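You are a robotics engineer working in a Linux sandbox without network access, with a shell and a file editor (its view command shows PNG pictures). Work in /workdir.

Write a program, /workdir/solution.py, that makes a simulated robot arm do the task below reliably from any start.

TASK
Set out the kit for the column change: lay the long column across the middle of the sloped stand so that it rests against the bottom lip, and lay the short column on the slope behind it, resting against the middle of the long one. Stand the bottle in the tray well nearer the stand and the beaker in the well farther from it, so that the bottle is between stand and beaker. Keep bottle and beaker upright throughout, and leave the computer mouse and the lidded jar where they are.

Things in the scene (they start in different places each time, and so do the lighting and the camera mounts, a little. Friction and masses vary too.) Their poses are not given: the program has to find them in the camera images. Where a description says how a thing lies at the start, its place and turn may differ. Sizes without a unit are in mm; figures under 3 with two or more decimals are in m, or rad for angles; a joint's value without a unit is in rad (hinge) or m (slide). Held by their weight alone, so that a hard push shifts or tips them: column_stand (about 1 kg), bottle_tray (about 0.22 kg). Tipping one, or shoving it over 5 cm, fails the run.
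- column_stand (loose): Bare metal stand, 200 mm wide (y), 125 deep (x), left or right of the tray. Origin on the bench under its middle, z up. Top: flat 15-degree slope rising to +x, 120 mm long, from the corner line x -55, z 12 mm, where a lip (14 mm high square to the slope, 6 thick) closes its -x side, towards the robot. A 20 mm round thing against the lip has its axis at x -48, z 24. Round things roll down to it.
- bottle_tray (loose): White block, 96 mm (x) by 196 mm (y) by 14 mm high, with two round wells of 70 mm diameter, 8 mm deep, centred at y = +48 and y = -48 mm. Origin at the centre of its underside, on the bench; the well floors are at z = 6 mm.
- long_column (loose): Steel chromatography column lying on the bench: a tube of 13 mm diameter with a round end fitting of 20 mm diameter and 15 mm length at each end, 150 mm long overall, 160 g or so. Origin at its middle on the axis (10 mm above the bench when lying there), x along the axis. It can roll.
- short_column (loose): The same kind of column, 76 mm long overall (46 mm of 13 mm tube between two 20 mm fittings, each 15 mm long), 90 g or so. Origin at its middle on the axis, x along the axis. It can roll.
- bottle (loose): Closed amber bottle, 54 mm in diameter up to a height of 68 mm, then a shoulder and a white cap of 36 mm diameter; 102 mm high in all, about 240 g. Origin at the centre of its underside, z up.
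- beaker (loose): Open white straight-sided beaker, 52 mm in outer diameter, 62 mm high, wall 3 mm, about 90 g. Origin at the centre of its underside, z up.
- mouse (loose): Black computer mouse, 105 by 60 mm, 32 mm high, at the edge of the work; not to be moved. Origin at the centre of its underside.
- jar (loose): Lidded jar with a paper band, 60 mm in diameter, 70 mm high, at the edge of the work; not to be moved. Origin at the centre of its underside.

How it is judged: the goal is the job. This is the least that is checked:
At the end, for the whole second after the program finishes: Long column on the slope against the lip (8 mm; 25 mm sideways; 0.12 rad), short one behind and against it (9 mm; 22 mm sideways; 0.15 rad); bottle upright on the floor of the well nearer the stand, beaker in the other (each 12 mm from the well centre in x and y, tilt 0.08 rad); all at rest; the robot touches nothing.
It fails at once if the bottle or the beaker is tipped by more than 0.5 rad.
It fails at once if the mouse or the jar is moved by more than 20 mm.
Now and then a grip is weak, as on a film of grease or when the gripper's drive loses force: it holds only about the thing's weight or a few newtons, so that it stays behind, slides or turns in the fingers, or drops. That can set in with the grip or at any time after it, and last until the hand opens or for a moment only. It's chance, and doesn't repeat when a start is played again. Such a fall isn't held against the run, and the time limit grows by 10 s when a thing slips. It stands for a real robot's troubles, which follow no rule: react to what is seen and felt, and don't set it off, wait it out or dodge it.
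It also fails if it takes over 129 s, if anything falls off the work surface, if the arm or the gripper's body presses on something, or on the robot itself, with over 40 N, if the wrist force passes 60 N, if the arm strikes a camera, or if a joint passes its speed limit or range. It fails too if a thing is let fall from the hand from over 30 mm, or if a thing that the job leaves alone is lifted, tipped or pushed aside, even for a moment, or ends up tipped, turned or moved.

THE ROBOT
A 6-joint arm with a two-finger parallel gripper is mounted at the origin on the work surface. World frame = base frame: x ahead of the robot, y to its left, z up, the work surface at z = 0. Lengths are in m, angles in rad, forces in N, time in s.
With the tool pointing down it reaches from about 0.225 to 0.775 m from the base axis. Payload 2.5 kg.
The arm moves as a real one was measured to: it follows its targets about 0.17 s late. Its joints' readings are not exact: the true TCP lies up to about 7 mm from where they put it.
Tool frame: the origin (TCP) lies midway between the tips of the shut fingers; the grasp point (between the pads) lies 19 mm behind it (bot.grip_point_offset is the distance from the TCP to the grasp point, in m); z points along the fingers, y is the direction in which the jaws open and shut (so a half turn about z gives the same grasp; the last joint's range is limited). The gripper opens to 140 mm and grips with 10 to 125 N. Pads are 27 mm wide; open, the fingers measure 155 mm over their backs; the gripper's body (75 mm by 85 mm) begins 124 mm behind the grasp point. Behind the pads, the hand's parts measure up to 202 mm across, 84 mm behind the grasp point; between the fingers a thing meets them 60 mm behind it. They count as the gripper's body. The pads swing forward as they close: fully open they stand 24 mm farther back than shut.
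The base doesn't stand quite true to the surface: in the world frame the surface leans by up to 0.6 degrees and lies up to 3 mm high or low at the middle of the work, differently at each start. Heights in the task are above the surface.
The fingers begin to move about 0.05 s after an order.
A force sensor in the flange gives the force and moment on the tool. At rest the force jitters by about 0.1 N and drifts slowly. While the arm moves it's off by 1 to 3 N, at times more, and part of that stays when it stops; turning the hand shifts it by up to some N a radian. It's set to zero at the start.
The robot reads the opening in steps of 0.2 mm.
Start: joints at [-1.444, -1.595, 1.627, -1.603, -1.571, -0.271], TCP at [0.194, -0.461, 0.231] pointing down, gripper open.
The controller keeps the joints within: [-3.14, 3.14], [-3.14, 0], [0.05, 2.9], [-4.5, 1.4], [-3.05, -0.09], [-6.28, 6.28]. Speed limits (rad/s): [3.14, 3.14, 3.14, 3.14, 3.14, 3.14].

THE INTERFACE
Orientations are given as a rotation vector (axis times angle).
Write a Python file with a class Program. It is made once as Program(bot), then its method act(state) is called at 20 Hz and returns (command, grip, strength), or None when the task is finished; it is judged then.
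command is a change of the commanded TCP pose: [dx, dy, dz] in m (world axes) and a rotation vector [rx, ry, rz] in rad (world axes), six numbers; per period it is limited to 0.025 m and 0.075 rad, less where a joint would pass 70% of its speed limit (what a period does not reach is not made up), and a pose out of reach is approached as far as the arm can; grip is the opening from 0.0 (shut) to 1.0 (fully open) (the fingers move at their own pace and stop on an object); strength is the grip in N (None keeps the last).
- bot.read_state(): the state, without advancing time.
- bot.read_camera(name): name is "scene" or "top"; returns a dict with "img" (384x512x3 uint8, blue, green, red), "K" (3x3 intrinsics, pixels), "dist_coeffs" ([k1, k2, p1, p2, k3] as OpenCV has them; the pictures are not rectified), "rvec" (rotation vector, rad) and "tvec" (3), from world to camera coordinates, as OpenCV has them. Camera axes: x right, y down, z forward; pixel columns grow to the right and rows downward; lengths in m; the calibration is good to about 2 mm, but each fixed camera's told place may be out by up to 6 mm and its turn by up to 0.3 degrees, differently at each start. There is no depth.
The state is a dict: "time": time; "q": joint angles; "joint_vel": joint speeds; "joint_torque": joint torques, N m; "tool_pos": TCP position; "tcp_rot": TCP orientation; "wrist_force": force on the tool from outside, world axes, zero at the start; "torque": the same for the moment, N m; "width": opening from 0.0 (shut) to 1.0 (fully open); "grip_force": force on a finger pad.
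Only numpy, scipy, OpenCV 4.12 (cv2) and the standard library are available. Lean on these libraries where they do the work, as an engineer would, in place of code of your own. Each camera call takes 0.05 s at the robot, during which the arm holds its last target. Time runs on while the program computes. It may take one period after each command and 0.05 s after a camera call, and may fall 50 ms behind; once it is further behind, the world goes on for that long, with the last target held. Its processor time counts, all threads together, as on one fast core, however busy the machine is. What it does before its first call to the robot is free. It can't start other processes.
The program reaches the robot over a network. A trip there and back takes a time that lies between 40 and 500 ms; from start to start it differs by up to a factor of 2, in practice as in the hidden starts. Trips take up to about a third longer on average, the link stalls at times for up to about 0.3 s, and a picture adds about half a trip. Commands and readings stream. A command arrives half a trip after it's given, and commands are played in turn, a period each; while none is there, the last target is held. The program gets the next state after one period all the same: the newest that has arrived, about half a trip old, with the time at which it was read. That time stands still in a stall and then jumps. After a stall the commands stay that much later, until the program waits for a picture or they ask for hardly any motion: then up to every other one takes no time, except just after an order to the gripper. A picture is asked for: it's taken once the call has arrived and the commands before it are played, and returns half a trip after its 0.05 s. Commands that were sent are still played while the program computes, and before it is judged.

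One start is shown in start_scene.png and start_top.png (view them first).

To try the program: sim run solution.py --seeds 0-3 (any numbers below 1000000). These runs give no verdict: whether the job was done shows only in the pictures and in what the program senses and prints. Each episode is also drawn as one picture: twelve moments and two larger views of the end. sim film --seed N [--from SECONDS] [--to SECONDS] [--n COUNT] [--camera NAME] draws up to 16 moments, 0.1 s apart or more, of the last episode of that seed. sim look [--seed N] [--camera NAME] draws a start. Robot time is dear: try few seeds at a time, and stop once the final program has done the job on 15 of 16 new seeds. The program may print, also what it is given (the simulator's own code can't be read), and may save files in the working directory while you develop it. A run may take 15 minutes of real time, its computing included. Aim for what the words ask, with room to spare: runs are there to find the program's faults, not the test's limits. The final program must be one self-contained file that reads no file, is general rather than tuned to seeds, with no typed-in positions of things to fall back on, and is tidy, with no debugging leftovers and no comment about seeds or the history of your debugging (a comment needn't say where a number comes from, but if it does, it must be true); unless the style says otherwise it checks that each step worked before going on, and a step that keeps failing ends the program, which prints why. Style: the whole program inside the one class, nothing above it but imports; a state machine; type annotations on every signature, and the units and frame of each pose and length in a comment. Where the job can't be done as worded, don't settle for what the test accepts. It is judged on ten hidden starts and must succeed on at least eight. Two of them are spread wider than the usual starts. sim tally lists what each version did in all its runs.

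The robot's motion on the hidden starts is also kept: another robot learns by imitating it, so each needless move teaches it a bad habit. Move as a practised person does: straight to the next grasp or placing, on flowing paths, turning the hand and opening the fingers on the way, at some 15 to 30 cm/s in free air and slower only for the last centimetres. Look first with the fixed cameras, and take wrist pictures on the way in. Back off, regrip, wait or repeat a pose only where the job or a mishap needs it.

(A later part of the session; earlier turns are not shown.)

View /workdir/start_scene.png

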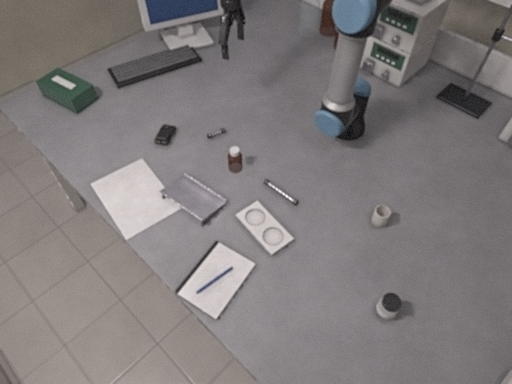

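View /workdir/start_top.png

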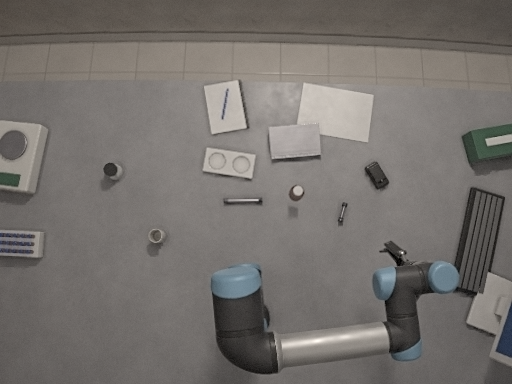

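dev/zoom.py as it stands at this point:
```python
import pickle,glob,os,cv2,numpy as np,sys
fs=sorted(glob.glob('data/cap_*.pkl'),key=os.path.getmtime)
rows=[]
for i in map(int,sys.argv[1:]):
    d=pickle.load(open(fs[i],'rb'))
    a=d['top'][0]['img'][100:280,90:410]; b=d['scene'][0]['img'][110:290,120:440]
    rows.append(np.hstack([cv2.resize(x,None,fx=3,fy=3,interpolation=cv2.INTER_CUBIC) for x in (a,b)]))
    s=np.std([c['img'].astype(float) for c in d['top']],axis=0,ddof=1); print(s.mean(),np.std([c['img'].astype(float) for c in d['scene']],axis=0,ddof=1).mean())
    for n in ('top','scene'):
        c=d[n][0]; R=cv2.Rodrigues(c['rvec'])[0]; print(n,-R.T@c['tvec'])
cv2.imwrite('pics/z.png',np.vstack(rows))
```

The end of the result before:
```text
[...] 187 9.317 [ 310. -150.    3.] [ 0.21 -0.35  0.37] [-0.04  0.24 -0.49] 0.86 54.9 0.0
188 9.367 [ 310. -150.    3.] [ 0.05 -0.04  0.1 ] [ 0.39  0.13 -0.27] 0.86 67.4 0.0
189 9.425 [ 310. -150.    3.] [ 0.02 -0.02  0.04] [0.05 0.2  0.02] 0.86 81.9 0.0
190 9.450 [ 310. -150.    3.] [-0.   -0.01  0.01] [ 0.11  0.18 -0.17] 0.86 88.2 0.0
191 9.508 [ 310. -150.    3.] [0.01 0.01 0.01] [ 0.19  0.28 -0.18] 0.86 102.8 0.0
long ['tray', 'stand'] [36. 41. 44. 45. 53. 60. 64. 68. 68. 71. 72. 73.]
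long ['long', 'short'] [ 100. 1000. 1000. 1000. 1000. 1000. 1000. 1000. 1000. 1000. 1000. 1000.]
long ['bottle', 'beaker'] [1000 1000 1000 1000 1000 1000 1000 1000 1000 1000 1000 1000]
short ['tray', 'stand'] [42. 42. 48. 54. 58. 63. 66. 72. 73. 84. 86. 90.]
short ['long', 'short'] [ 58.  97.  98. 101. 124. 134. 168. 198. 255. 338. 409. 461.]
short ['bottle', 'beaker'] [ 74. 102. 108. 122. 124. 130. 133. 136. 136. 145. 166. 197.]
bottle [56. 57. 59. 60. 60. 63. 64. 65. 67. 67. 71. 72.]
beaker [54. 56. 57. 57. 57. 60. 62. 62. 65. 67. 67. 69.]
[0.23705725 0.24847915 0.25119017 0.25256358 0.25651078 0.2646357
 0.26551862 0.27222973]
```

```bash
cd /workdir; cat > solution.py <<'E'
from dataclasses import dataclass
from enum import Enum, auto
from typing import Any, Callable, Generator, Iterable, Optional

import cv2
import numpy as np
from scipy.interpolate import BPoly
from scipy.spatial.transform import Rotation, Slerp


class Program:
    """Sets out the column kit: both columns on the stand, bottle and beaker in the tray.

    Units are m, rad, s and N throughout. "World" is the robot's base frame. A thing's
    *pose* is [x, y, z, yaw]: x, y and yaw in the world, z the height of its underside above
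    the bench. A *hand pose* is the TCP's position and rotation in the world.

    The program is a state machine. Each state is a generator method that yields once per
    control period and returns the state that follows it.
    """

    class State(Enum):
        SURVEY = auto()    # find everything in the pictures
        CHOOSE = auto()    # pick the next thing and plan its grasp
        REACH = auto()     # go there, and check the last placing on arrival
        GRASP = auto()
        CARRY = auto()
        SET_DOWN = auto()
        RELEASE = auto()
        RECOVER = auto()   # after a slip or a miss: let go safely
        WITHDRAW = auto()  # clear the cameras' view
        DONE = auto()
        FAILED = auto()

    @dataclass
    class View:
        """An undistorted picture."""
        grey: np.ndarray        # log brightness
        red: np.ndarray         # log of red over green
        projection: np.ndarray  # 3x4, world (m) to pixels
        eye: np.ndarray         # camera position, m, world

    Steps = Generator[None, None, Any]
    # Pairs of points (m, thing's frame), whether the first must be the brighter, and the channel.
    Probe = tuple[np.ndarray, np.ndarray, bool, str]

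    # Half length (x), half width (y) and height of each thing; m, its own frame.
    SIZE = {"tray": (0.048, 0.098, 0.014), "stand": (0.064, 0.100, 0.043),
            "bottle": (0.027, 0.027, 0.102), "beaker": (0.026, 0.026, 0.062),
            "mouse": (0.052, 0.030, 0.032), "jar": (0.030, 0.030, 0.070),
            "long": (0.075, 0.010, 0.020), "short": (0.038, 0.010, 0.020)}
    COLUMNS = ("long", "short")
    VESSELS = ("beaker", "bottle")
    ROUND = ("beaker", "bottle", "jar")
    SLOPE = np.radians(15)                          # rad
    SLOPE_FOOT = np.array([-0.055, 0.0, 0.012])     # m, stand's frame
    REST = {"long": 0.010, "short": 0.0265}         # m up the slope from its foot, at the end
    ROLL = 0.022                                    # m of slope left for the finger, to roll down
    WELL_Y, WELL_FLOOR = 0.048, 0.006               # m, tray's frame

    # Fingertip height above the thing's underside when it is held, m.
    HANG = {"long": 0.004, "short": 0.004, "beaker": 0.024, "bottle": 0.040}
    # Openings that mean the thing is held, m; a column may be held by its tube or a fitting.
    HELD = {"long": (0.010, 0.023), "short": (0.010, 0.023),
            "beaker": (0.047, 0.057), "bottle": (0.049, 0.059)}
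    STROKE = 0.140                                  # m
    GRIP, LIGHT_GRIP = 15.0, 10.0                   # N
    TRIES = 4                                       # grasps of one thing before giving up

    PERIOD = 0.05                                   # s
    SPEED, ACCELERATION = 0.28, 0.8                 # m/s, m/s^2
    TURN_RATE = 1.1                                 # rad/s
    INNER_RADIUS = 0.27                             # m from the base axis, kept free in transit

    SEARCH = ((0.14, 0.79), (-0.68, 0.68))          # m, world: x and y range of the search
    CELL = 0.003                                    # m, grid of the search
    # Step in log brightness that counts as an edge, and least match (0..1) to believe a find.
    CONTRAST = {"tray": 0.04, "stand": 0.05, "bottle": 0.12, "beaker": 0.12,
                "mouse": 0.25, "jar": 0.15, "long": 0.15, "short": 0.15}
    MATCH = {"tray": 0.5, "stand": 0.7, "bottle": 0.45, "beaker": 0.55,
             "mouse": 0.6, "jar": 0.55, "long": 0.55, "short": 0.55}

    def __init__(self, bot: Any) -> None:
        cv2.setNumThreads(1)
        self.bot = bot
        self.sensed = bot.read_state()
        # Commanded hand pose (m, world), the one last sent, and the one at the start.
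        self.position = np.array(self.sensed["tool_pos"], float)
        self.rotation = Rotation.from_rotvec(self.sensed["tcp_rot"])
        self.sent = self.home = (self.position.copy(), self.rotation)
        self.opening, self.strength = self.STROKE, self.GRIP  # m, N

        self.poses: dict[str, np.ndarray] = {}
        self.camera_shift = {"top": np.zeros(3), "scene": np.zeros(3)}  # m, world
        # Height of the bench as the arm reads it: weights of bench_terms() and their covariance.
        self.bench_mean = np.zeros(4)
        self.bench_cov = np.diag(np.square([0.003, 0.005, 0.005, 0.006]))

        self.placed: set[str] = set()
        self.tries = dict.fromkeys(self.HANG, 0)
        self.blind_looks = 0
        self.thing = ""                         # the one being worked on
        self.unchecked = ""                     # the one let go of and not yet looked at
        self.held_width: Optional[float] = None  # m; None while the hand is empty
        self.grasp = (*self.home, self.STROKE)  # hand pose and opening (m) for the next grasp

        self.handlers = {
            self.State.SURVEY: self.survey, self.State.CHOOSE: self.choose,
            self.State.REACH: self.reach, self.State.GRASP: self.take_hold,
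            self.State.CARRY: self.carry, self.State.SET_DOWN: self.set_down,
            self.State.RELEASE: self.release, self.State.RECOVER: self.recover,
            self.State.WITHDRAW: self.withdraw}
        self.state = self.State.SURVEY
        self.steps = self.survey()

    def act(self, state: dict) -> Optional[tuple[np.ndarray, float, float]]:
        """Runs the state machine for one period."""
        self.sensed = state
        while self.state in self.handlers:
            try:
                next(self.steps)
            except StopIteration as end:
                self.state = end.value
                if self.state in self.handlers:
                    self.steps = self.handlers[self.state]()
                continue
            change = np.r_[self.position - self.sent[0],
                           (self.rotation * self.sent[1].inv()).as_rotvec()]
            self.sent = (self.position.copy(), self.rotation)
            return change, self.opening / self.STROKE, self.strength
        return None

    def report(self, text: str) -> None:
        print(f"{self.sensed['time']:5.1f} s  {text}")

    def give_up(self, reason: str) -> State:
        self.report(f"giving up: {reason}")
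        return self.State.FAILED

    # ------------------------------------------------------------------ states

    def survey(self) -> Steps:
        yield from ()
        top, scene = self.look("top"), self.look("scene")
        if self.poses:
            return self.State.DONE
        gaps = []
        for name in self.SIZE:
            found = self.find(name, top, scene)
            if found is None:
                if name in ("mouse", "jar"):
                    continue
                return self.give_up(f"cannot find the {name}")
            self.poses[name] = found[0]
            if name in ("tray", "bottle", "beaker", "stand"):
                gaps.append(found[1][:3] - found[0][:3])
        gap = np.median(gaps, axis=0)
        self.camera_shift = {"top": -0.4 * gap, "scene": 0.6 * gap}
        for pose in self.poses.values():
            pose[:3] += 0.4 * gap
        return self.State.CHOOSE

    def choose(self) -> Steps:
        """Takes the columns first, unless a vessel stands in the hand's way."""
        yield from ()
        waiting = [name for name in self.COLUMNS if name not in self.placed][:1]
        vessels = [name for name in self.VESSELS if name not in self.placed]
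        if not waiting + vessels:
            return self.State.WITHDRAW
        for column in waiting[:]:
            pick = (*self.column_grasp(column), 0.09)
            place = (*self.destination(column), 0.03)
            vessels.sort(key=lambda name: -max(self.intrusion(*hand, [name])[0]
                                               for hand in (pick, place)))
            if vessels and any(self.intrusion(*hand, vessels)[0] > 0 for hand in (pick, place)):
                waiting = []
        self.thing = (waiting + vessels)[0]
        self.tries[self.thing] += 1
        if self.tries[self.thing] > self.TRIES:
            return self.give_up(f"the {self.thing} is not in place after {self.TRIES} tries")
        grasp = self.plan_grasp(self.thing)
        if grasp is None:
            return self.give_up(f"no room for the fingers round the {self.thing}")
        self.grasp = grasp
        return self.State.REACH

    def reach(self) -> Steps:
        position, rotation, opening = self.grasp
        yield from self.travel(position, rotation, opening)
        if self.unchecked:
            self.look("scene"), self.look("top")
            self.unchecked = ""
        yield from self.settle(0.002)
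        return self.State.GRASP

    def take_hold(self) -> Steps:
        if self.thing in self.COLUMNS:
            yield from self.feel_for_bench()
        self.opening, self.strength = 0.0, self.GRIP
        yield from self.wait_until(
            lambda: self.sensed["grip_force"] > 0.6 * self.GRIP or self.width() < 0.005, 1.2)
        yield
        low, high = self.HELD[self.thing]
        if not low < self.width() < high:
            self.report(f"missed the {self.thing}: fingers at {1000 * self.width():.0f} mm")
            return self.State.RECOVER
        self.held_width = self.width()
        return self.State.CARRY

    def carry(self) -> Steps:
        position, rotation = self.destination(self.thing)
        hover = 0.005 if self.thing in self.COLUMNS else 0.020  # m above the set-down
        yield from self.travel(position + [0, 0, hover], rotation, 0.0)
        return self.State.RECOVER if self.slipped() else self.State.SET_DOWN

    def set_down(self) -> Steps:
        level = self.destination(self.thing)[0][2]  # m, world: TCP height at the touch
        if self.thing in self.VESSELS:
            yield from self.settle(0.002)
            self.look("scene")
            yield from self.glide(np.r_[self.position[:2], level + 0.004], 0.04)
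        touch = yield from self.creep(level - 0.010, 0.012)
        if touch is not None:
            self.report(f"{self.thing} touched down {1000 * (touch - level):+.1f} mm")
            self.learn_bench(self.position, self.bench(self.position)[0] + touch - level, 0.002)
        return self.State.RELEASE

    def release(self) -> Steps:
        width = self.width()
        self.held_width = None
        self.opening = width + (0.010 if self.thing in self.COLUMNS else 0.030)
        yield from self.wait_until(lambda: self.width() > width + 0.004, 1.0)
        self.poses[self.thing] = self.goal(self.thing)
        self.placed.add(self.thing)
        self.unchecked = self.thing
        return self.State.CHOOSE

    def recover(self) -> Steps:
        self.report("slip")
        for _ in range(10):
            yield
        self.held_width = None
        self.opening = 0.1
        for _ in range(10):
            yield
        return self.State.WITHDRAW

    def withdraw(self) -> Steps:
        outward = self.position[:2] / np.linalg.norm(self.position[:2])
        yield from self.travel(np.r_[0.33 * outward, 0.17], self.rotation, self.opening)
        yield from self.settle(0.01)
        return self.State.SURVEY

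    # ------------------------------------------------------------------ touch

    def width(self) -> float:
        """The fingers' opening, m."""
        return self.sensed["width"] * self.STROKE

    def slipped(self) -> bool:
        return self.held_width is not None and abs(self.width() - self.held_width) > 0.004

    @staticmethod
    def tip_retreat(opening: float) -> float:
        """How far (m) the fingertips stand behind the TCP at an opening (m): a 0.1 m link swings."""
        return 0.1 * (np.cos(0.05) - np.cos(np.arcsin(opening / 0.2 - 0.05)))

    @staticmethod
    def bench_terms(point: np.ndarray) -> np.ndarray:
        """Offset, lean in x and y, and the arm's droop with reach at a point (m, world)."""
        return np.array([1.0, point[0] - 0.45, point[1], np.hypot(*point[:2]) - 0.5])

    def bench(self, point: np.ndarray) -> tuple[float, float]:
        """Height of the bench under a point (m, world) and its standard deviation (m)."""
        terms = self.bench_terms(point)
        return terms @ self.bench_mean, np.sqrt(terms @ self.bench_cov @ terms + 0.0007 ** 2)

    def learn_bench(self, point: np.ndarray, height: float, noise: float) -> None:
        """Kalman update with a height (m, world) felt under a point, good to noise (m)."""
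        terms = self.bench_terms(point)
        gain = self.bench_cov @ terms / (terms @ self.bench_cov @ terms + noise ** 2)
        self.bench_mean += gain * (height - terms @ self.bench_mean)
        self.bench_cov -= np.outer(gain, terms @ self.bench_cov)

    def feel_for_bench(self) -> Steps:
        """Brings the fingertips to their height for a column, which is too thin to do it by sight.

        The arm is stiff and answers late, so it must not run into the bench. The pads swing
        forward as they close, and with a light grip they stop gently where they meet it.
        """
        bench, spread = self.bench(self.position)
        felt = None  # m, world
        if self.position[2] > bench - spread:  # no room to open wide enough for the swing alone
            touch = yield from self.creep(bench - 2 * spread, 0.004)
            if touch is not None:
                felt = touch + self.tip_retreat(self.width())
        if felt is None:
            unloaded = self.sensed["wrist_force"][2]
            self.opening, self.strength = 0.030, self.LIGHT_GRIP
            yield from self.wait_until(lambda: self.width() < 0.033
                                       or self.sensed["wrist_force"][2] > unloaded + 6, 1.5)
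            felt = self.sensed["tool_pos"][2] + self.tip_retreat(self.width())
        self.report(f"bench at {1000 * felt:+.1f} mm, expected {1000 * bench:+.1f} sd {1000*spread:.1f}")
        self.learn_bench(self.position, felt, 0.0007)
        yield from self.glide(np.r_[self.position[:2], felt + self.HANG[self.thing]], 0.08)
        yield from self.settle(0.003)

    def creep(self, lowest: float, speed: float) -> Steps:
        """Sinks at speed (m/s) towards lowest (m, world); returns the height of a touch, or None.

        The target never leads the arm by more than its usual lag, which bounds the force even
        when the link stalls.
        """
        unloaded = self.sensed["wrist_force"][2]
        deadline = self.sensed["time"] + 3.0 + 2 * (self.position[2] - lowest) / speed
        while self.sensed["time"] < deadline and not self.slipped():
            height = self.sensed["tool_pos"][2]
            if self.sensed["wrist_force"][2] > unloaded + 4:
                self.position[2] = height
                return height
            if height < lowest + 0.0005:
                break
            step = max(self.position[2] - speed * self.PERIOD, height - 0.3 * speed, lowest)
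            self.position[2] = min(self.position[2], step)
            yield
        return None

    # ------------------------------------------------------------------ planning

    def hand_rotation(self, yaw: float, tilt: float = 0.0) -> Rotation:
        """Hand down, jaws along yaw (rad, world), leaning back by tilt; the nearer half turn."""
        down = Rotation.from_matrix([[0, 1, 0], [1, 0, 0], [0, 0, -1]])
        rotation = Rotation.from_euler("ZY", [yaw, -tilt]) * down

        def effort(option: Rotation) -> float:
            twist = (self.rotation.inv() * option).as_rotvec()[2]
            return abs(twist) + 10 * (abs(self.sensed["q"][5] + twist) > 4.2)

        return min((rotation, rotation * Rotation.from_euler("z", np.pi)), key=effort)

    def on_slope(self, along: float, above: float) -> np.ndarray:
        """A point up the slope from its foot and above it (m), in the stand's frame."""
        return self.SLOPE_FOOT + Rotation.from_euler("y", -self.SLOPE).apply([along, 0, above])

    def goal(self, name: str) -> np.ndarray:
        """The pose in which a thing is to end."""
        stand, tray = self.poses["stand"], self.poses["tray"]
        if name in self.COLUMNS:
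            underside = self.on_slope(self.REST[name], 0.010) - [0, 0, 0.010]
            return np.r_[self.to_world(stand, underside)[0], stand[3] + np.pi / 2]
        wells = self.to_world(tray, np.array([[0, y, self.WELL_FLOOR]
                                              for y in (-self.WELL_Y, self.WELL_Y)]))
        near, far = sorted(wells, key=lambda well: np.linalg.norm(well[:2] - stand[:2]))
        return np.r_[near if name == "bottle" else far, 0.0]

    def destination(self, name: str) -> tuple[np.ndarray, Rotation]:
        """The hand pose at which a held thing touches down."""
        if name in self.COLUMNS:
            stand = self.poses["stand"]
            tips = self.on_slope(self.REST[name] + self.ROLL, self.HANG[name])
            position = self.to_world(stand, tips)[0]
            rotation = self.hand_rotation(stand[3], self.SLOPE)
        else:
            position = self.goal(name)[:3] + [0, 0, self.HANG[name]]
            rotation = self.hand_rotation(self.well_yaw())
        return position + [0, 0, self.bench(position)[0]], rotation

    def well_yaw(self) -> float:
        """Jaw direction (rad, world) at the wells: clear of the other well and the camera's view."""
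        return self.poses["tray"][3] - 0.6

    def column_grasp(self, name: str) -> tuple[np.ndarray, Rotation]:
        """The hand pose with the TCP at a column's underside and the jaws across it."""
        pose = self.poses[name]
        return pose[:3] + [0, 0, self.bench(pose)[0]], self.hand_rotation(pose[3] + np.pi / 2)

    def plan_grasp(self, name: str) -> Optional[tuple[np.ndarray, Rotation, float]]:
        """The hand pose and opening (m) with which to come down round a thing."""
        others = [other for other in self.poses if other != name]
        pose = self.poses[name]
        bench, spread = self.bench(pose)
        for margin in (0.012, 0.006, 0.0):  # m round the hand
            if name in self.COLUMNS:
                position, rotation = self.column_grasp(name)
                doubt = 2.7 * spread + 0.001  # m by which the bench may be higher or lower
                for opening in np.arange(0.125, 0.04, -0.005):
                    if (self.tip_retreat(opening - 0.005) < 2 * doubt or opening < 0.08) and \
                            self.intrusion(position, rotation, opening, others, margin)[0] <= 0:
                        return position + [0, 0, doubt - self.tip_retreat(opening)], rotation, opening
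            else:
                position = pose[:3] + [0, 0, bench + self.HANG[name]]
                for opening in (0.100, 0.085):
                    for turn in sorted(np.arange(-1.5, 1.6, 0.25), key=abs):
                        rotation = self.hand_rotation(self.well_yaw() + turn)
                        if self.intrusion(position, rotation, opening, others, margin)[0] <= 0:
                            return position, rotation, opening
        return None

    def top_surface(self, name: str) -> np.ndarray:
        """Points (m, world) covering a thing's top."""
        length, breadth, height = self.SIZE[name]
        x, y = (grid.ravel() for grid in np.meshgrid(
            *(np.linspace(-half, half, int(half / 0.008) + 2) for half in (length, breadth))))
        if name in self.ROUND:
            x, y = np.array([x, y]) * length / np.maximum(np.hypot(x, y), length)
        z = np.full_like(x, height)
        if name == "stand":
            z = np.maximum(height + (x - length) * np.tan(self.SLOPE), 0.026)
        return self.to_world(self.poses[name], np.c_[x, y, z])

    def intrusion(self, positions: np.ndarray, rotations: Rotation, opening: float,
                  names: Iterable[str], margin: float = 0.012, load: str = "") -> np.ndarray:
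        """For each hand pose, how far (m) the hand must back off to clear the named things.

        The hand, with any load in it, is a stack of boxes widened by margin (m).
        """
        # Half size across and along the jaws, and distance behind the TCP; m, tool frame.
        boxes = [(0.014, opening / 2 + 0.008, 0.0), (0.020, max(opening / 2 + 0.031, 0.064), 0.055),
                 (0.040, 0.045, 0.140)]
        if load:
            boxes.append((*self.SIZE[load][:2], -self.HANG[load]))
        points = np.vstack([self.top_surface(name) for name in names])
        local = (points - np.reshape(positions, (-1, 1, 3))) @ rotations.as_matrix()
        across, along, behind = np.abs(local[..., 0]), np.abs(local[..., 1]), -local[..., 2]
        return np.max([np.where((across < x + margin) & (along < y + margin), behind - z, -1.0)
                       for x, y, z in boxes], axis=(0, 2))

    def arch(self, goal: np.ndarray, rotation: Rotation,
             opening: float) -> tuple[np.ndarray, np.ndarray]:
        """The lowest smooth path to a hand pose that backs out, arches over all things and comes in.

        Returns points (m, world) and, for each, the share of the way across and of the turn made.
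        """
        load = self.thing if self.held_width is not None else ""
        names = [name for name in self.poses if name != load]
        opening = max(opening, self.width())
        gap = 0.020  # m kept under the hand and its load
        # A thing that slips must come to stand clear of the fingers, or they would drag it over.
        floor = self.SIZE[load][2] + 0.008 if load in self.VESSELS else 0.035
        ends = []
        for position, turned in ((self.position, self.rotation), (goal, rotation)):
            back = turned.apply([0, 0, -1])
            depth = self.intrusion(position, turned, opening, names, load=load)[0]
            ends.append((position + max(depth + gap, floor - position[2], 0.0) * back, back))
        (start, start_back), (end, end_back) = ends

        u = np.linspace(0, 1, 81)
        share = u ** 3 * (10 - 15 * u + 6 * u ** 2)
        turns = Slerp([0, 1], Rotation.concatenate([self.rotation, rotation]))(share[4:-4:2].clip(0, 1))
        least = min(0.035, 0.25 * np.linalg.norm(end - start))  # m of rise that rounds the corners
        for summit in np.arange(min(start[2], end[2]) + least, 0.35, 0.015):
            up = start + max(summit - start[2], 0.5 * least * (start[2] > self.position[2])) * start_back
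            over = end + max(summit - end[2], 0.5 * least * (end[2] > goal[2])) * end_back
            points = BPoly(np.array([start, up, up, over, over, end])[:, None], [0, 1])(u)
            radius = np.hypot(points[:, 0], points[:, 1])
            inner = min(self.INNER_RADIUS, radius[0], radius[-1])
            points[:, :2] *= np.maximum(inner / radius, 1.0)[:, None]
            if self.intrusion(points[4:-4:2], turns, opening, names, load=load).max() < -0.7 * gap:
                break
        points = np.vstack([np.linspace(self.position, start, 20), points, np.linspace(end, goal, 20)])
        return points, np.r_[np.zeros(20), share, np.ones(20)].clip(0, 1)

    # ------------------------------------------------------------------ motion

    def travel(self, goal: np.ndarray, rotation: Rotation, opening: float) -> Steps:
        """Moves through free air to a hand pose, setting the opening (m) on the way."""
        points, share = self.arch(goal, rotation, opening)
        to_go = np.linalg.norm(points - goal, axis=1)
        limit = np.minimum(0.06 + 3.0 * to_go, self.SPEED)  # m/s, easing over the last centimetres
        yield from self.follow(points, share, limit, rotation, opening)

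    def glide(self, goal: np.ndarray, speed: float) -> Steps:
        """Moves straight to a position (m, world) at up to speed (m/s)."""
        yield from self.follow(np.linspace(self.position, goal, 21), np.linspace(0, 1, 21),
                               np.full(21, speed), self.rotation, self.opening)

    def follow(self, points: np.ndarray, share: np.ndarray, limit: np.ndarray,
               rotation: Rotation, opening: float) -> Steps:
        """Runs along points (m, world) within the speed limits (m/s); brakes if the load slips."""
        keep = np.r_[True, np.linalg.norm(np.diff(points, axis=0), axis=1) > 1e-6]
        points, share, speed = points[keep], share[keep], limit[keep]
        if len(points) < 3:
            return
        lengths = np.linalg.norm(np.diff(points, axis=0), axis=1)
        heading = np.diff(points, axis=0) / lengths[:, None]
        bend = np.linalg.norm(np.diff(heading, axis=0), axis=1) / (lengths[1:] + lengths[:-1]) * 2
        speed[1:-1] = np.minimum(speed[1:-1], np.sqrt(1.5 * self.ACCELERATION / (bend + 1e-6)))
        speed[[0, -1]] = 0.0
        for order in (range(len(lengths)), reversed(range(len(lengths)))):
            for i in order:
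                reachable = np.sqrt(speed[i:i + 2].min() ** 2 + 2 * self.ACCELERATION * lengths[i])
                speed[i:i + 2] = np.minimum(speed[i:i + 2], reachable)
        angle = (rotation * self.rotation.inv()).magnitude()
        times = np.r_[0, np.cumsum(np.maximum(2 * lengths / (speed[1:] + speed[:-1]),
                                              np.diff(share) * angle / self.TURN_RATE))]
        turn = Slerp([0, 1], Rotation.concatenate([self.rotation, rotation]))
        watching = not self.slipped()
        clock, pace = 0.0, 1.0
        while clock < times[-1] and pace > 0:
            clock += pace * self.PERIOD
            self.position = np.array([np.interp(clock, times, axis) for axis in points.T])
            done = np.interp(clock, times, share)
            self.rotation = turn(done)
            if done > 0.02:
                self.opening = opening
            yield
            if watching and self.slipped():
                pace -= 0.25

    def wait_until(self, condition: Callable[[], bool], timeout: float) -> Steps:
        """Holds the target until the condition is met, for timeout (s) at most."""
        deadline = self.sensed["time"] + timeout
        while not condition() and self.sensed["time"] < deadline:
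            yield

    def settle(self, tolerance: float) -> Steps:
        """Lets the arm come within tolerance (m) of its target."""
        yield from self.wait_until(
            lambda: np.linalg.norm(self.sensed["tool_pos"] - self.position) < tolerance, 1.2)

    # ------------------------------------------------------------------ vision

    def look(self, camera: str) -> View:
        """Takes a picture, undistorted at twice its size."""
        shot = self.bot.read_camera(camera)
        rows, columns = shot["img"].shape[:2]
        doubled = np.array([[2, 0, 0.5], [0, 2, 0.5], [0, 0, 1]]) @ shot["K"]
        maps = cv2.initUndistortRectifyMap(shot["K"], shot["dist_coeffs"], None, doubled,
                                           (2 * columns, 2 * rows), cv2.CV_32FC1)
        image = cv2.remap(shot["img"], *maps, cv2.INTER_CUBIC).astype(np.float32)
        log = cv2.log(cv2.GaussianBlur(image, (0, 0), 0.9) + 12)
        rotation = cv2.Rodrigues(shot["rvec"])[0]
        translation = shot["tvec"] + rotation @ self.camera_shift[camera]
        return self.View(grey=cv2.transform(log, np.array([[0.2, 0.5, 0.3]])),
                         red=cv2.GaussianBlur(log[..., 2] - log[..., 1], (0, 0), 1.0),
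                         projection=doubled @ np.c_[rotation, translation],
                         eye=-rotation.T @ translation)

    @staticmethod
    def to_world(poses: np.ndarray, points: np.ndarray) -> np.ndarray:
        """Points (m) from a thing's frame into the world, for one pose or an array of them."""
        x, y, z = np.reshape(points, (-1, 3)).T
        cos, sin = np.cos(poses[..., 3:]), np.sin(poses[..., 3:])
        turned = np.broadcast_arrays(cos * x - sin * y, sin * x + cos * y, z)
        return np.stack(turned, axis=-1) + poses[..., None, :3]

    @staticmethod
    def to_local(pose: np.ndarray, points: np.ndarray) -> np.ndarray:
        """Points (m) from the world into a thing's frame."""
        return Rotation.from_euler("z", -pose[3]).apply(points - pose[:3])

    @staticmethod
    def sample(view: View, channel: str, points: np.ndarray) -> np.ndarray:
        """A channel's values at a 2D array of points (m, world)."""
        rays = points @ view.projection[:, :3].T + view.projection[:, 3]
        pixels = (rays[..., :2] / rays[..., 2:]).astype(np.float32)
        return cv2.remap(getattr(view, channel), pixels, None, cv2.INTER_LINEAR,
                         borderMode=cv2.BORDER_REPLICATE)

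    def probes(self, name: str, eye: np.ndarray) -> list[Probe]:
        """A thing's looks from eye, as contrasts between pairs of points; all in m, its own frame."""
        length, breadth, height = self.SIZE[name]

        def points(x: Any, y: Any, z: Any) -> np.ndarray:
            return np.stack(np.broadcast_arrays(x, y, z), axis=-1).reshape(-1, 3)

        def ring(radius: float, z: float, y: float = 0.0, arc: float = 3.0) -> np.ndarray:
            angles = np.arctan2(eye[1], eye[0]) + np.linspace(-arc, arc, 20)
            return points(radius * np.cos(angles), y + radius * np.sin(angles), z)

        def edge(middle: np.ndarray, to_dark: tuple, signed: bool = True) -> "Program.Probe":
            step = 0.0035 * np.array([*to_dark, 0])
            return middle - step, middle + step, signed, "grey"

        def brighter(light: np.ndarray, dark: np.ndarray) -> "Program.Probe":
            return light, dark, True, "grey"

        if name == "bottle":  # white cap, amber foot
            return [brighter(ring(0.014, height), ring(0.022, height)),
                    (ring(0.023, 0, arc=1.5), ring(0.032, 0, arc=1.5), True, "red")]
        if name == "beaker":  # bright rim
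            return [brighter(ring(0.0245, height), ring(r, height)) for r in (0.009, 0.017, 0.032)]
        if name == "jar":  # dark lid
            return [brighter(ring(0.035, height), ring(r, height)) for r in (0.012, 0.025)]
        run = np.linspace(-0.85, 0.85, 12)
        found = []
        for side in (-1, 1):
            if name == "tray":  # white block, each well a dark circle
                well = ring(0.034, 0.012, side * self.WELL_Y)
                found += [edge(points(side * length, run * breadth, height), (side, 0)),
                          edge(points(run[::2] * length, side * breadth, height), (0, side)),
                          brighter(ring(0.040, height, side * self.WELL_Y), well),
                          brighter(ring(0.027, 0.008, side * self.WELL_Y), well)]
            elif name == "stand":  # bare metal, which may be lighter or darker than the bench
                x, _, z = self.on_slope(0.120, 0) if side > 0 else self.on_slope(-0.006, 0.014)
                flank = np.linspace(self.on_slope(0.01, 0), self.on_slope(0.11, 0), 12)
                found += [edge(points(x, run * breadth, z), (side, 0), False),
                          edge(flank + [0, side * breadth, 0], (0, side), False)]
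            elif name == "mouse":  # dark all round
                found += [edge(points(side * length, run[3:9] * breadth, 0.012), (-side, 0)),
                          edge(points(run[2:10] * length, side * breadth, 0.012), (0, -side))]
            else:  # column: a bright tube with dark flanks between dark fittings
                x = np.linspace(0.02 - length, length - 0.02, int(length / 0.009))
                flank = points(x, side * 0.0075, 0.01)
                fitting, y = side * (length - np.array([0.004, 0.011] * 2)), np.array([-1, -1, 1, 1])
                found += [brighter(points(x, 0.0, 0.01), flank)] * 2
                found += [brighter(points(x, side * 0.018, 0.01), flank),
                          brighter(points(fitting, 0.017 * y, 0.01), points(fitting, 0.007 * y, 0.01)),
                          brighter(points(side * (length + 0.007), 0.006 * y[1:3], 0.01),
                                   points(side * (length - 0.004), 0.006 * y[1:3], 0.01)),
                          brighter(points(side * (length - 0.020), 0.002 * y[1:3], 0.01),
                                   points(side * (length - 0.012), 0.003 * y[1:3], 0.01))]
        return found

    def candidates(self, name: str, view: View) -> Iterable[np.ndarray]:
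        """Rough poses of a thing, best first, from sliding its probes over a plan of the bench."""
        pad = 45  # cells round the search, for the probes to fall on
        xs, ys = (np.arange(low - pad * self.CELL, high + pad * self.CELL, self.CELL)
                  for low, high in self.SEARCH)
        eye = view.eye - [np.mean(self.SEARCH[0]), 0, 0]
        probes = [probe for probe in self.probes(name, eye) if probe[3] == "grey"]
        level = np.mean([probe[0][:, 2].mean() for probe in probes])  # m above the bench
        plan = self.sample(view, "grey", np.stack(np.broadcast_arrays(xs[:, None], ys, level), -1))
        plan /= self.CONTRAST[name]
        yaws = {"tray": np.arange(-0.8, 0.81, 0.05), "stand": np.arange(-0.8, 0.81, 0.05),
                "long": np.arange(0, np.pi, 0.07), "short": np.arange(0, np.pi, 0.13),
                "mouse": np.arange(0, np.pi, 0.2)}.get(name, np.zeros(1))
        rows, columns = len(xs) - 2 * pad, len(ys) - 2 * pad
        scores = np.zeros((len(yaws), rows, columns), np.float32)
        contrasts: dict[tuple, np.ndarray] = {}
        for score, yaw in zip(scores, yaws):
            for first, second, signed, _ in probes:
                first, second = (self.to_world(np.array([0, 0, 0, yaw]), p) for p in (first, second))
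                parallax = (level - first[:, 2:]) * eye[:2] / eye[2]
                steps = np.rint((second - first)[:, :2] / self.CELL).astype(int)
                cells = np.rint(((first + second)[:, :2] / 2 + parallax) / self.CELL - steps / 2)
                for (i, j), step in zip(cells.astype(int) + pad, steps):
                    key = (*step, signed)
                    if key not in contrasts:
                        contrast = np.tanh(plan - np.roll(plan, -step, (0, 1)))
                        contrasts[key] = contrast if signed else np.abs(contrast)
                    cv2.scaleAdd(contrasts[key][i:i + rows, j:j + columns], 1 / len(steps), score, score)
        best = scores.max(axis=0)
        while best.max() > 0:
            i, j = np.unravel_index(best.argmax(), best.shape)
            yield np.array([xs[i + pad], ys[j + pad], 0.0, yaws[scores[:, i, j].argmax()]])
            cv2.circle(best, (int(j), int(i)), 10, 0.0, -1)

    def fit(self, name: str, view: View, pose: np.ndarray, span: float,
            probes: Optional[list[Probe]] = None) -> tuple[np.ndarray, float]:
        """Refines a pose within about span (m) in one view; returns it and its match (up to 1)."""
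        probes = probes or self.probes(name, self.to_local(pose, view.eye))
        while span > 0.0004:
            shifts = np.linspace(-span, span, 2 * int(np.ceil(max(span / 0.004, 3))) + 1)
            turns = 0 if name in self.ROUND else np.linspace(-1, 1, 5) * span / max(self.SIZE[name][:2])
            poses = pose + np.stack(np.meshgrid(shifts, shifts, 0, turns), -1).reshape(-1, 4)
            contrasts = []
            for first, second, signed, channel in probes:
                step = (self.sample(view, channel, self.to_world(poses, first))
                        - self.sample(view, channel, self.to_world(poses, second)))
                contrasts.append((step if signed else np.abs(step)) / self.CONTRAST[name])
            # Saturating ignores strong clutter in the wide search; arcsinh then centres on the edge.
            squash = np.tanh if span > 0.005 else np.arcsinh
            best = np.argmax(sum(squash(contrast).mean(axis=1) for contrast in contrasts))
            pose, span = poses[best], shifts[1] - shifts[0]
        return pose, float(np.mean([np.tanh(contrast[best]).mean() for contrast in contrasts]))

    def covers(self, name: str, point: np.ndarray, margin: float) -> bool:
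        """Whether a point (m, world) lies within margin (m) of a thing's footprint."""
        local = self.to_local(self.poses[name], point[:3])
        return bool(np.all(np.abs(local[:2]) < np.array(self.SIZE[name][:2]) + margin))

    def find(self, name: str, top: View, scene: View) -> Optional[tuple[np.ndarray, np.ndarray]]:
        """A thing's pose in the top and in the scene view, or None if nothing matches it."""
        others = [other for other in self.poses if other != name]
        free = (pose for pose in self.candidates(name, top)
                if not any(self.covers(other, pose, 0.008) for other in others))
        best, best_match = None, self.MATCH[name]
        for _, rough in zip(range(5), free):
            above, above_match = self.fit(name, top, rough, 0.0045)
            if (2 * above_match + 1) / 3 > best_match:
                aside, aside_match = self.fit(name, scene, above, 0.018)
                match = (2 * above_match + aside_match) / 3
                if match > best_match:
                    best, best_match = (above, aside), match
        self.last_match = best_match
        return best
E
cat > dev/tsol.py <<'E'
import pickle,glob,os,cv2,numpy as np,sys,time
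sys.path.insert(0,'.'); from solution import Program
np.set_printoptions(precision=3,suppress=True,linewidth=200)
fs=sorted(glob.glob('data/cap_*.pkl'),key=os.path.getmtime); R0=pickle.load(open('dev/R.pkl','rb'))
class Bot:
    def __init__(s,d): s.d=d
    def read_state(s): return s.d['state']
    def read_camera(s,n): return s.d[n][0]
def one(f):
    p=Program(Bot(pickle.load(open(f,'rb')))); t=time.process_time(); T,S=p.look('top'),p.look('scene'); r={}
    for k in p.SIZE:
        x=p.find(k,T,S)
        if x is not None: p.poses[k]=x[0]; r[k]=(x[0],x[1],p.fit(k,T,x[0],.0005)[1],p.fit(k,S,x[1],.0005)[1])
    return r,time.process_time()-t
if __name__=='__main__':
  from multiprocessing import Pool
  R=Pool(4).map(one,fs); print('time',np.mean([t for _,t in R])); pickle.dump(R,open('dev/R2.pkl','wb'))
  for k in Program.SIZE:
    I=[i for i,(r,_) in enumerate(R) if k in r]; m=np.array([R[i][0][k][2:] for i in I]); X=np.array([R[i][0][k][0] for i in I]); c=(2*m[:,0]+m[:,1])/3
    D=np.array([(R[i][0][k][1]-R[i][0][k][0])-(R[i][0]['tray'][1]-R[i][0]['tray'][0]) for i in I])*1000
    print(k,'missing',sorted(set(range(len(R)))-set(I)),'match',m.min(0),np.median(m,0),np.sort(c)[:3],'range',X.min(0)[:2],X.max(0)[:2],'rel',np.median(D,0)[:2],D.std(0)[:2])
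    if k in R0[0][0]: print('   moved',[i for i in I if i<len(R0) and np.linalg.norm(R[i][0][k][0][:2]-R0[i][0][k][0][2][:2])>.004])
E
export OMP_NUM_THREADS=1 OPENBLAS_NUM_THREADS=1; python3 dev/tsol.py
```

```text
time 0.5552820250416667
tray missing [] match [0.851 0.748] [0.924 0.845] [0.82  0.845 0.857] range [ 0.521 -0.325] [0.695 0.34 ] rel [0. 0.] [0. 0.]
   moved []
stand missing [] match [0.878 0.763] [1.    0.933] [0.908 0.914 0.921] range [ 0.521 -0.324] [0.687 0.31 ] rel [3.8 1.2] [4.818 3.28 ]
   moved []
bottle missing [] match [0.612 0.383] [0.724 0.647] [0.591 0.61  0.615] range [ 0.274 -0.415] [0.536 0.425] rel [ 0.4 -0.4] [2.332 2.316]
   moved []
beaker missing [] match [0.836 0.238] [0.966 0.807] [0.733 0.747 0.749] range [ 0.29  -0.424] [0.554 0.438] rel [2.  1.2] [2.448 2.387]
   moved []
mouse missing [] match [0.604 0.539] [0.924 0.699] [0.665 0.666 0.729] range [ 0.451 -0.653] [ 0.612 -0.36 ] rel [ 1.6 -0.6] [5.977 8.132]
jar missing [] match [0.706 0.17 ] [0.956 0.969] [0.596 0.651 0.718] range [ 0.324 -0.091] [0.599 0.583] rel [5.6 2.4] [5.408 4.175]
long missing [] match [0.663 0.473] [0.921 0.749] [0.62  0.744 0.767] range [ 0.281 -0.433] [0.551 0.421] rel [-0.6 -0.4] [2.174 2.73 ]
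   moved []
short missing [] match [0.767 0.454] [0.933 0.751] [0.733 0.744 0.766] range [ 0.289 -0.417] [0.541 0.452] rel [0. 0.] [3.25  2.892]
   moved []
```

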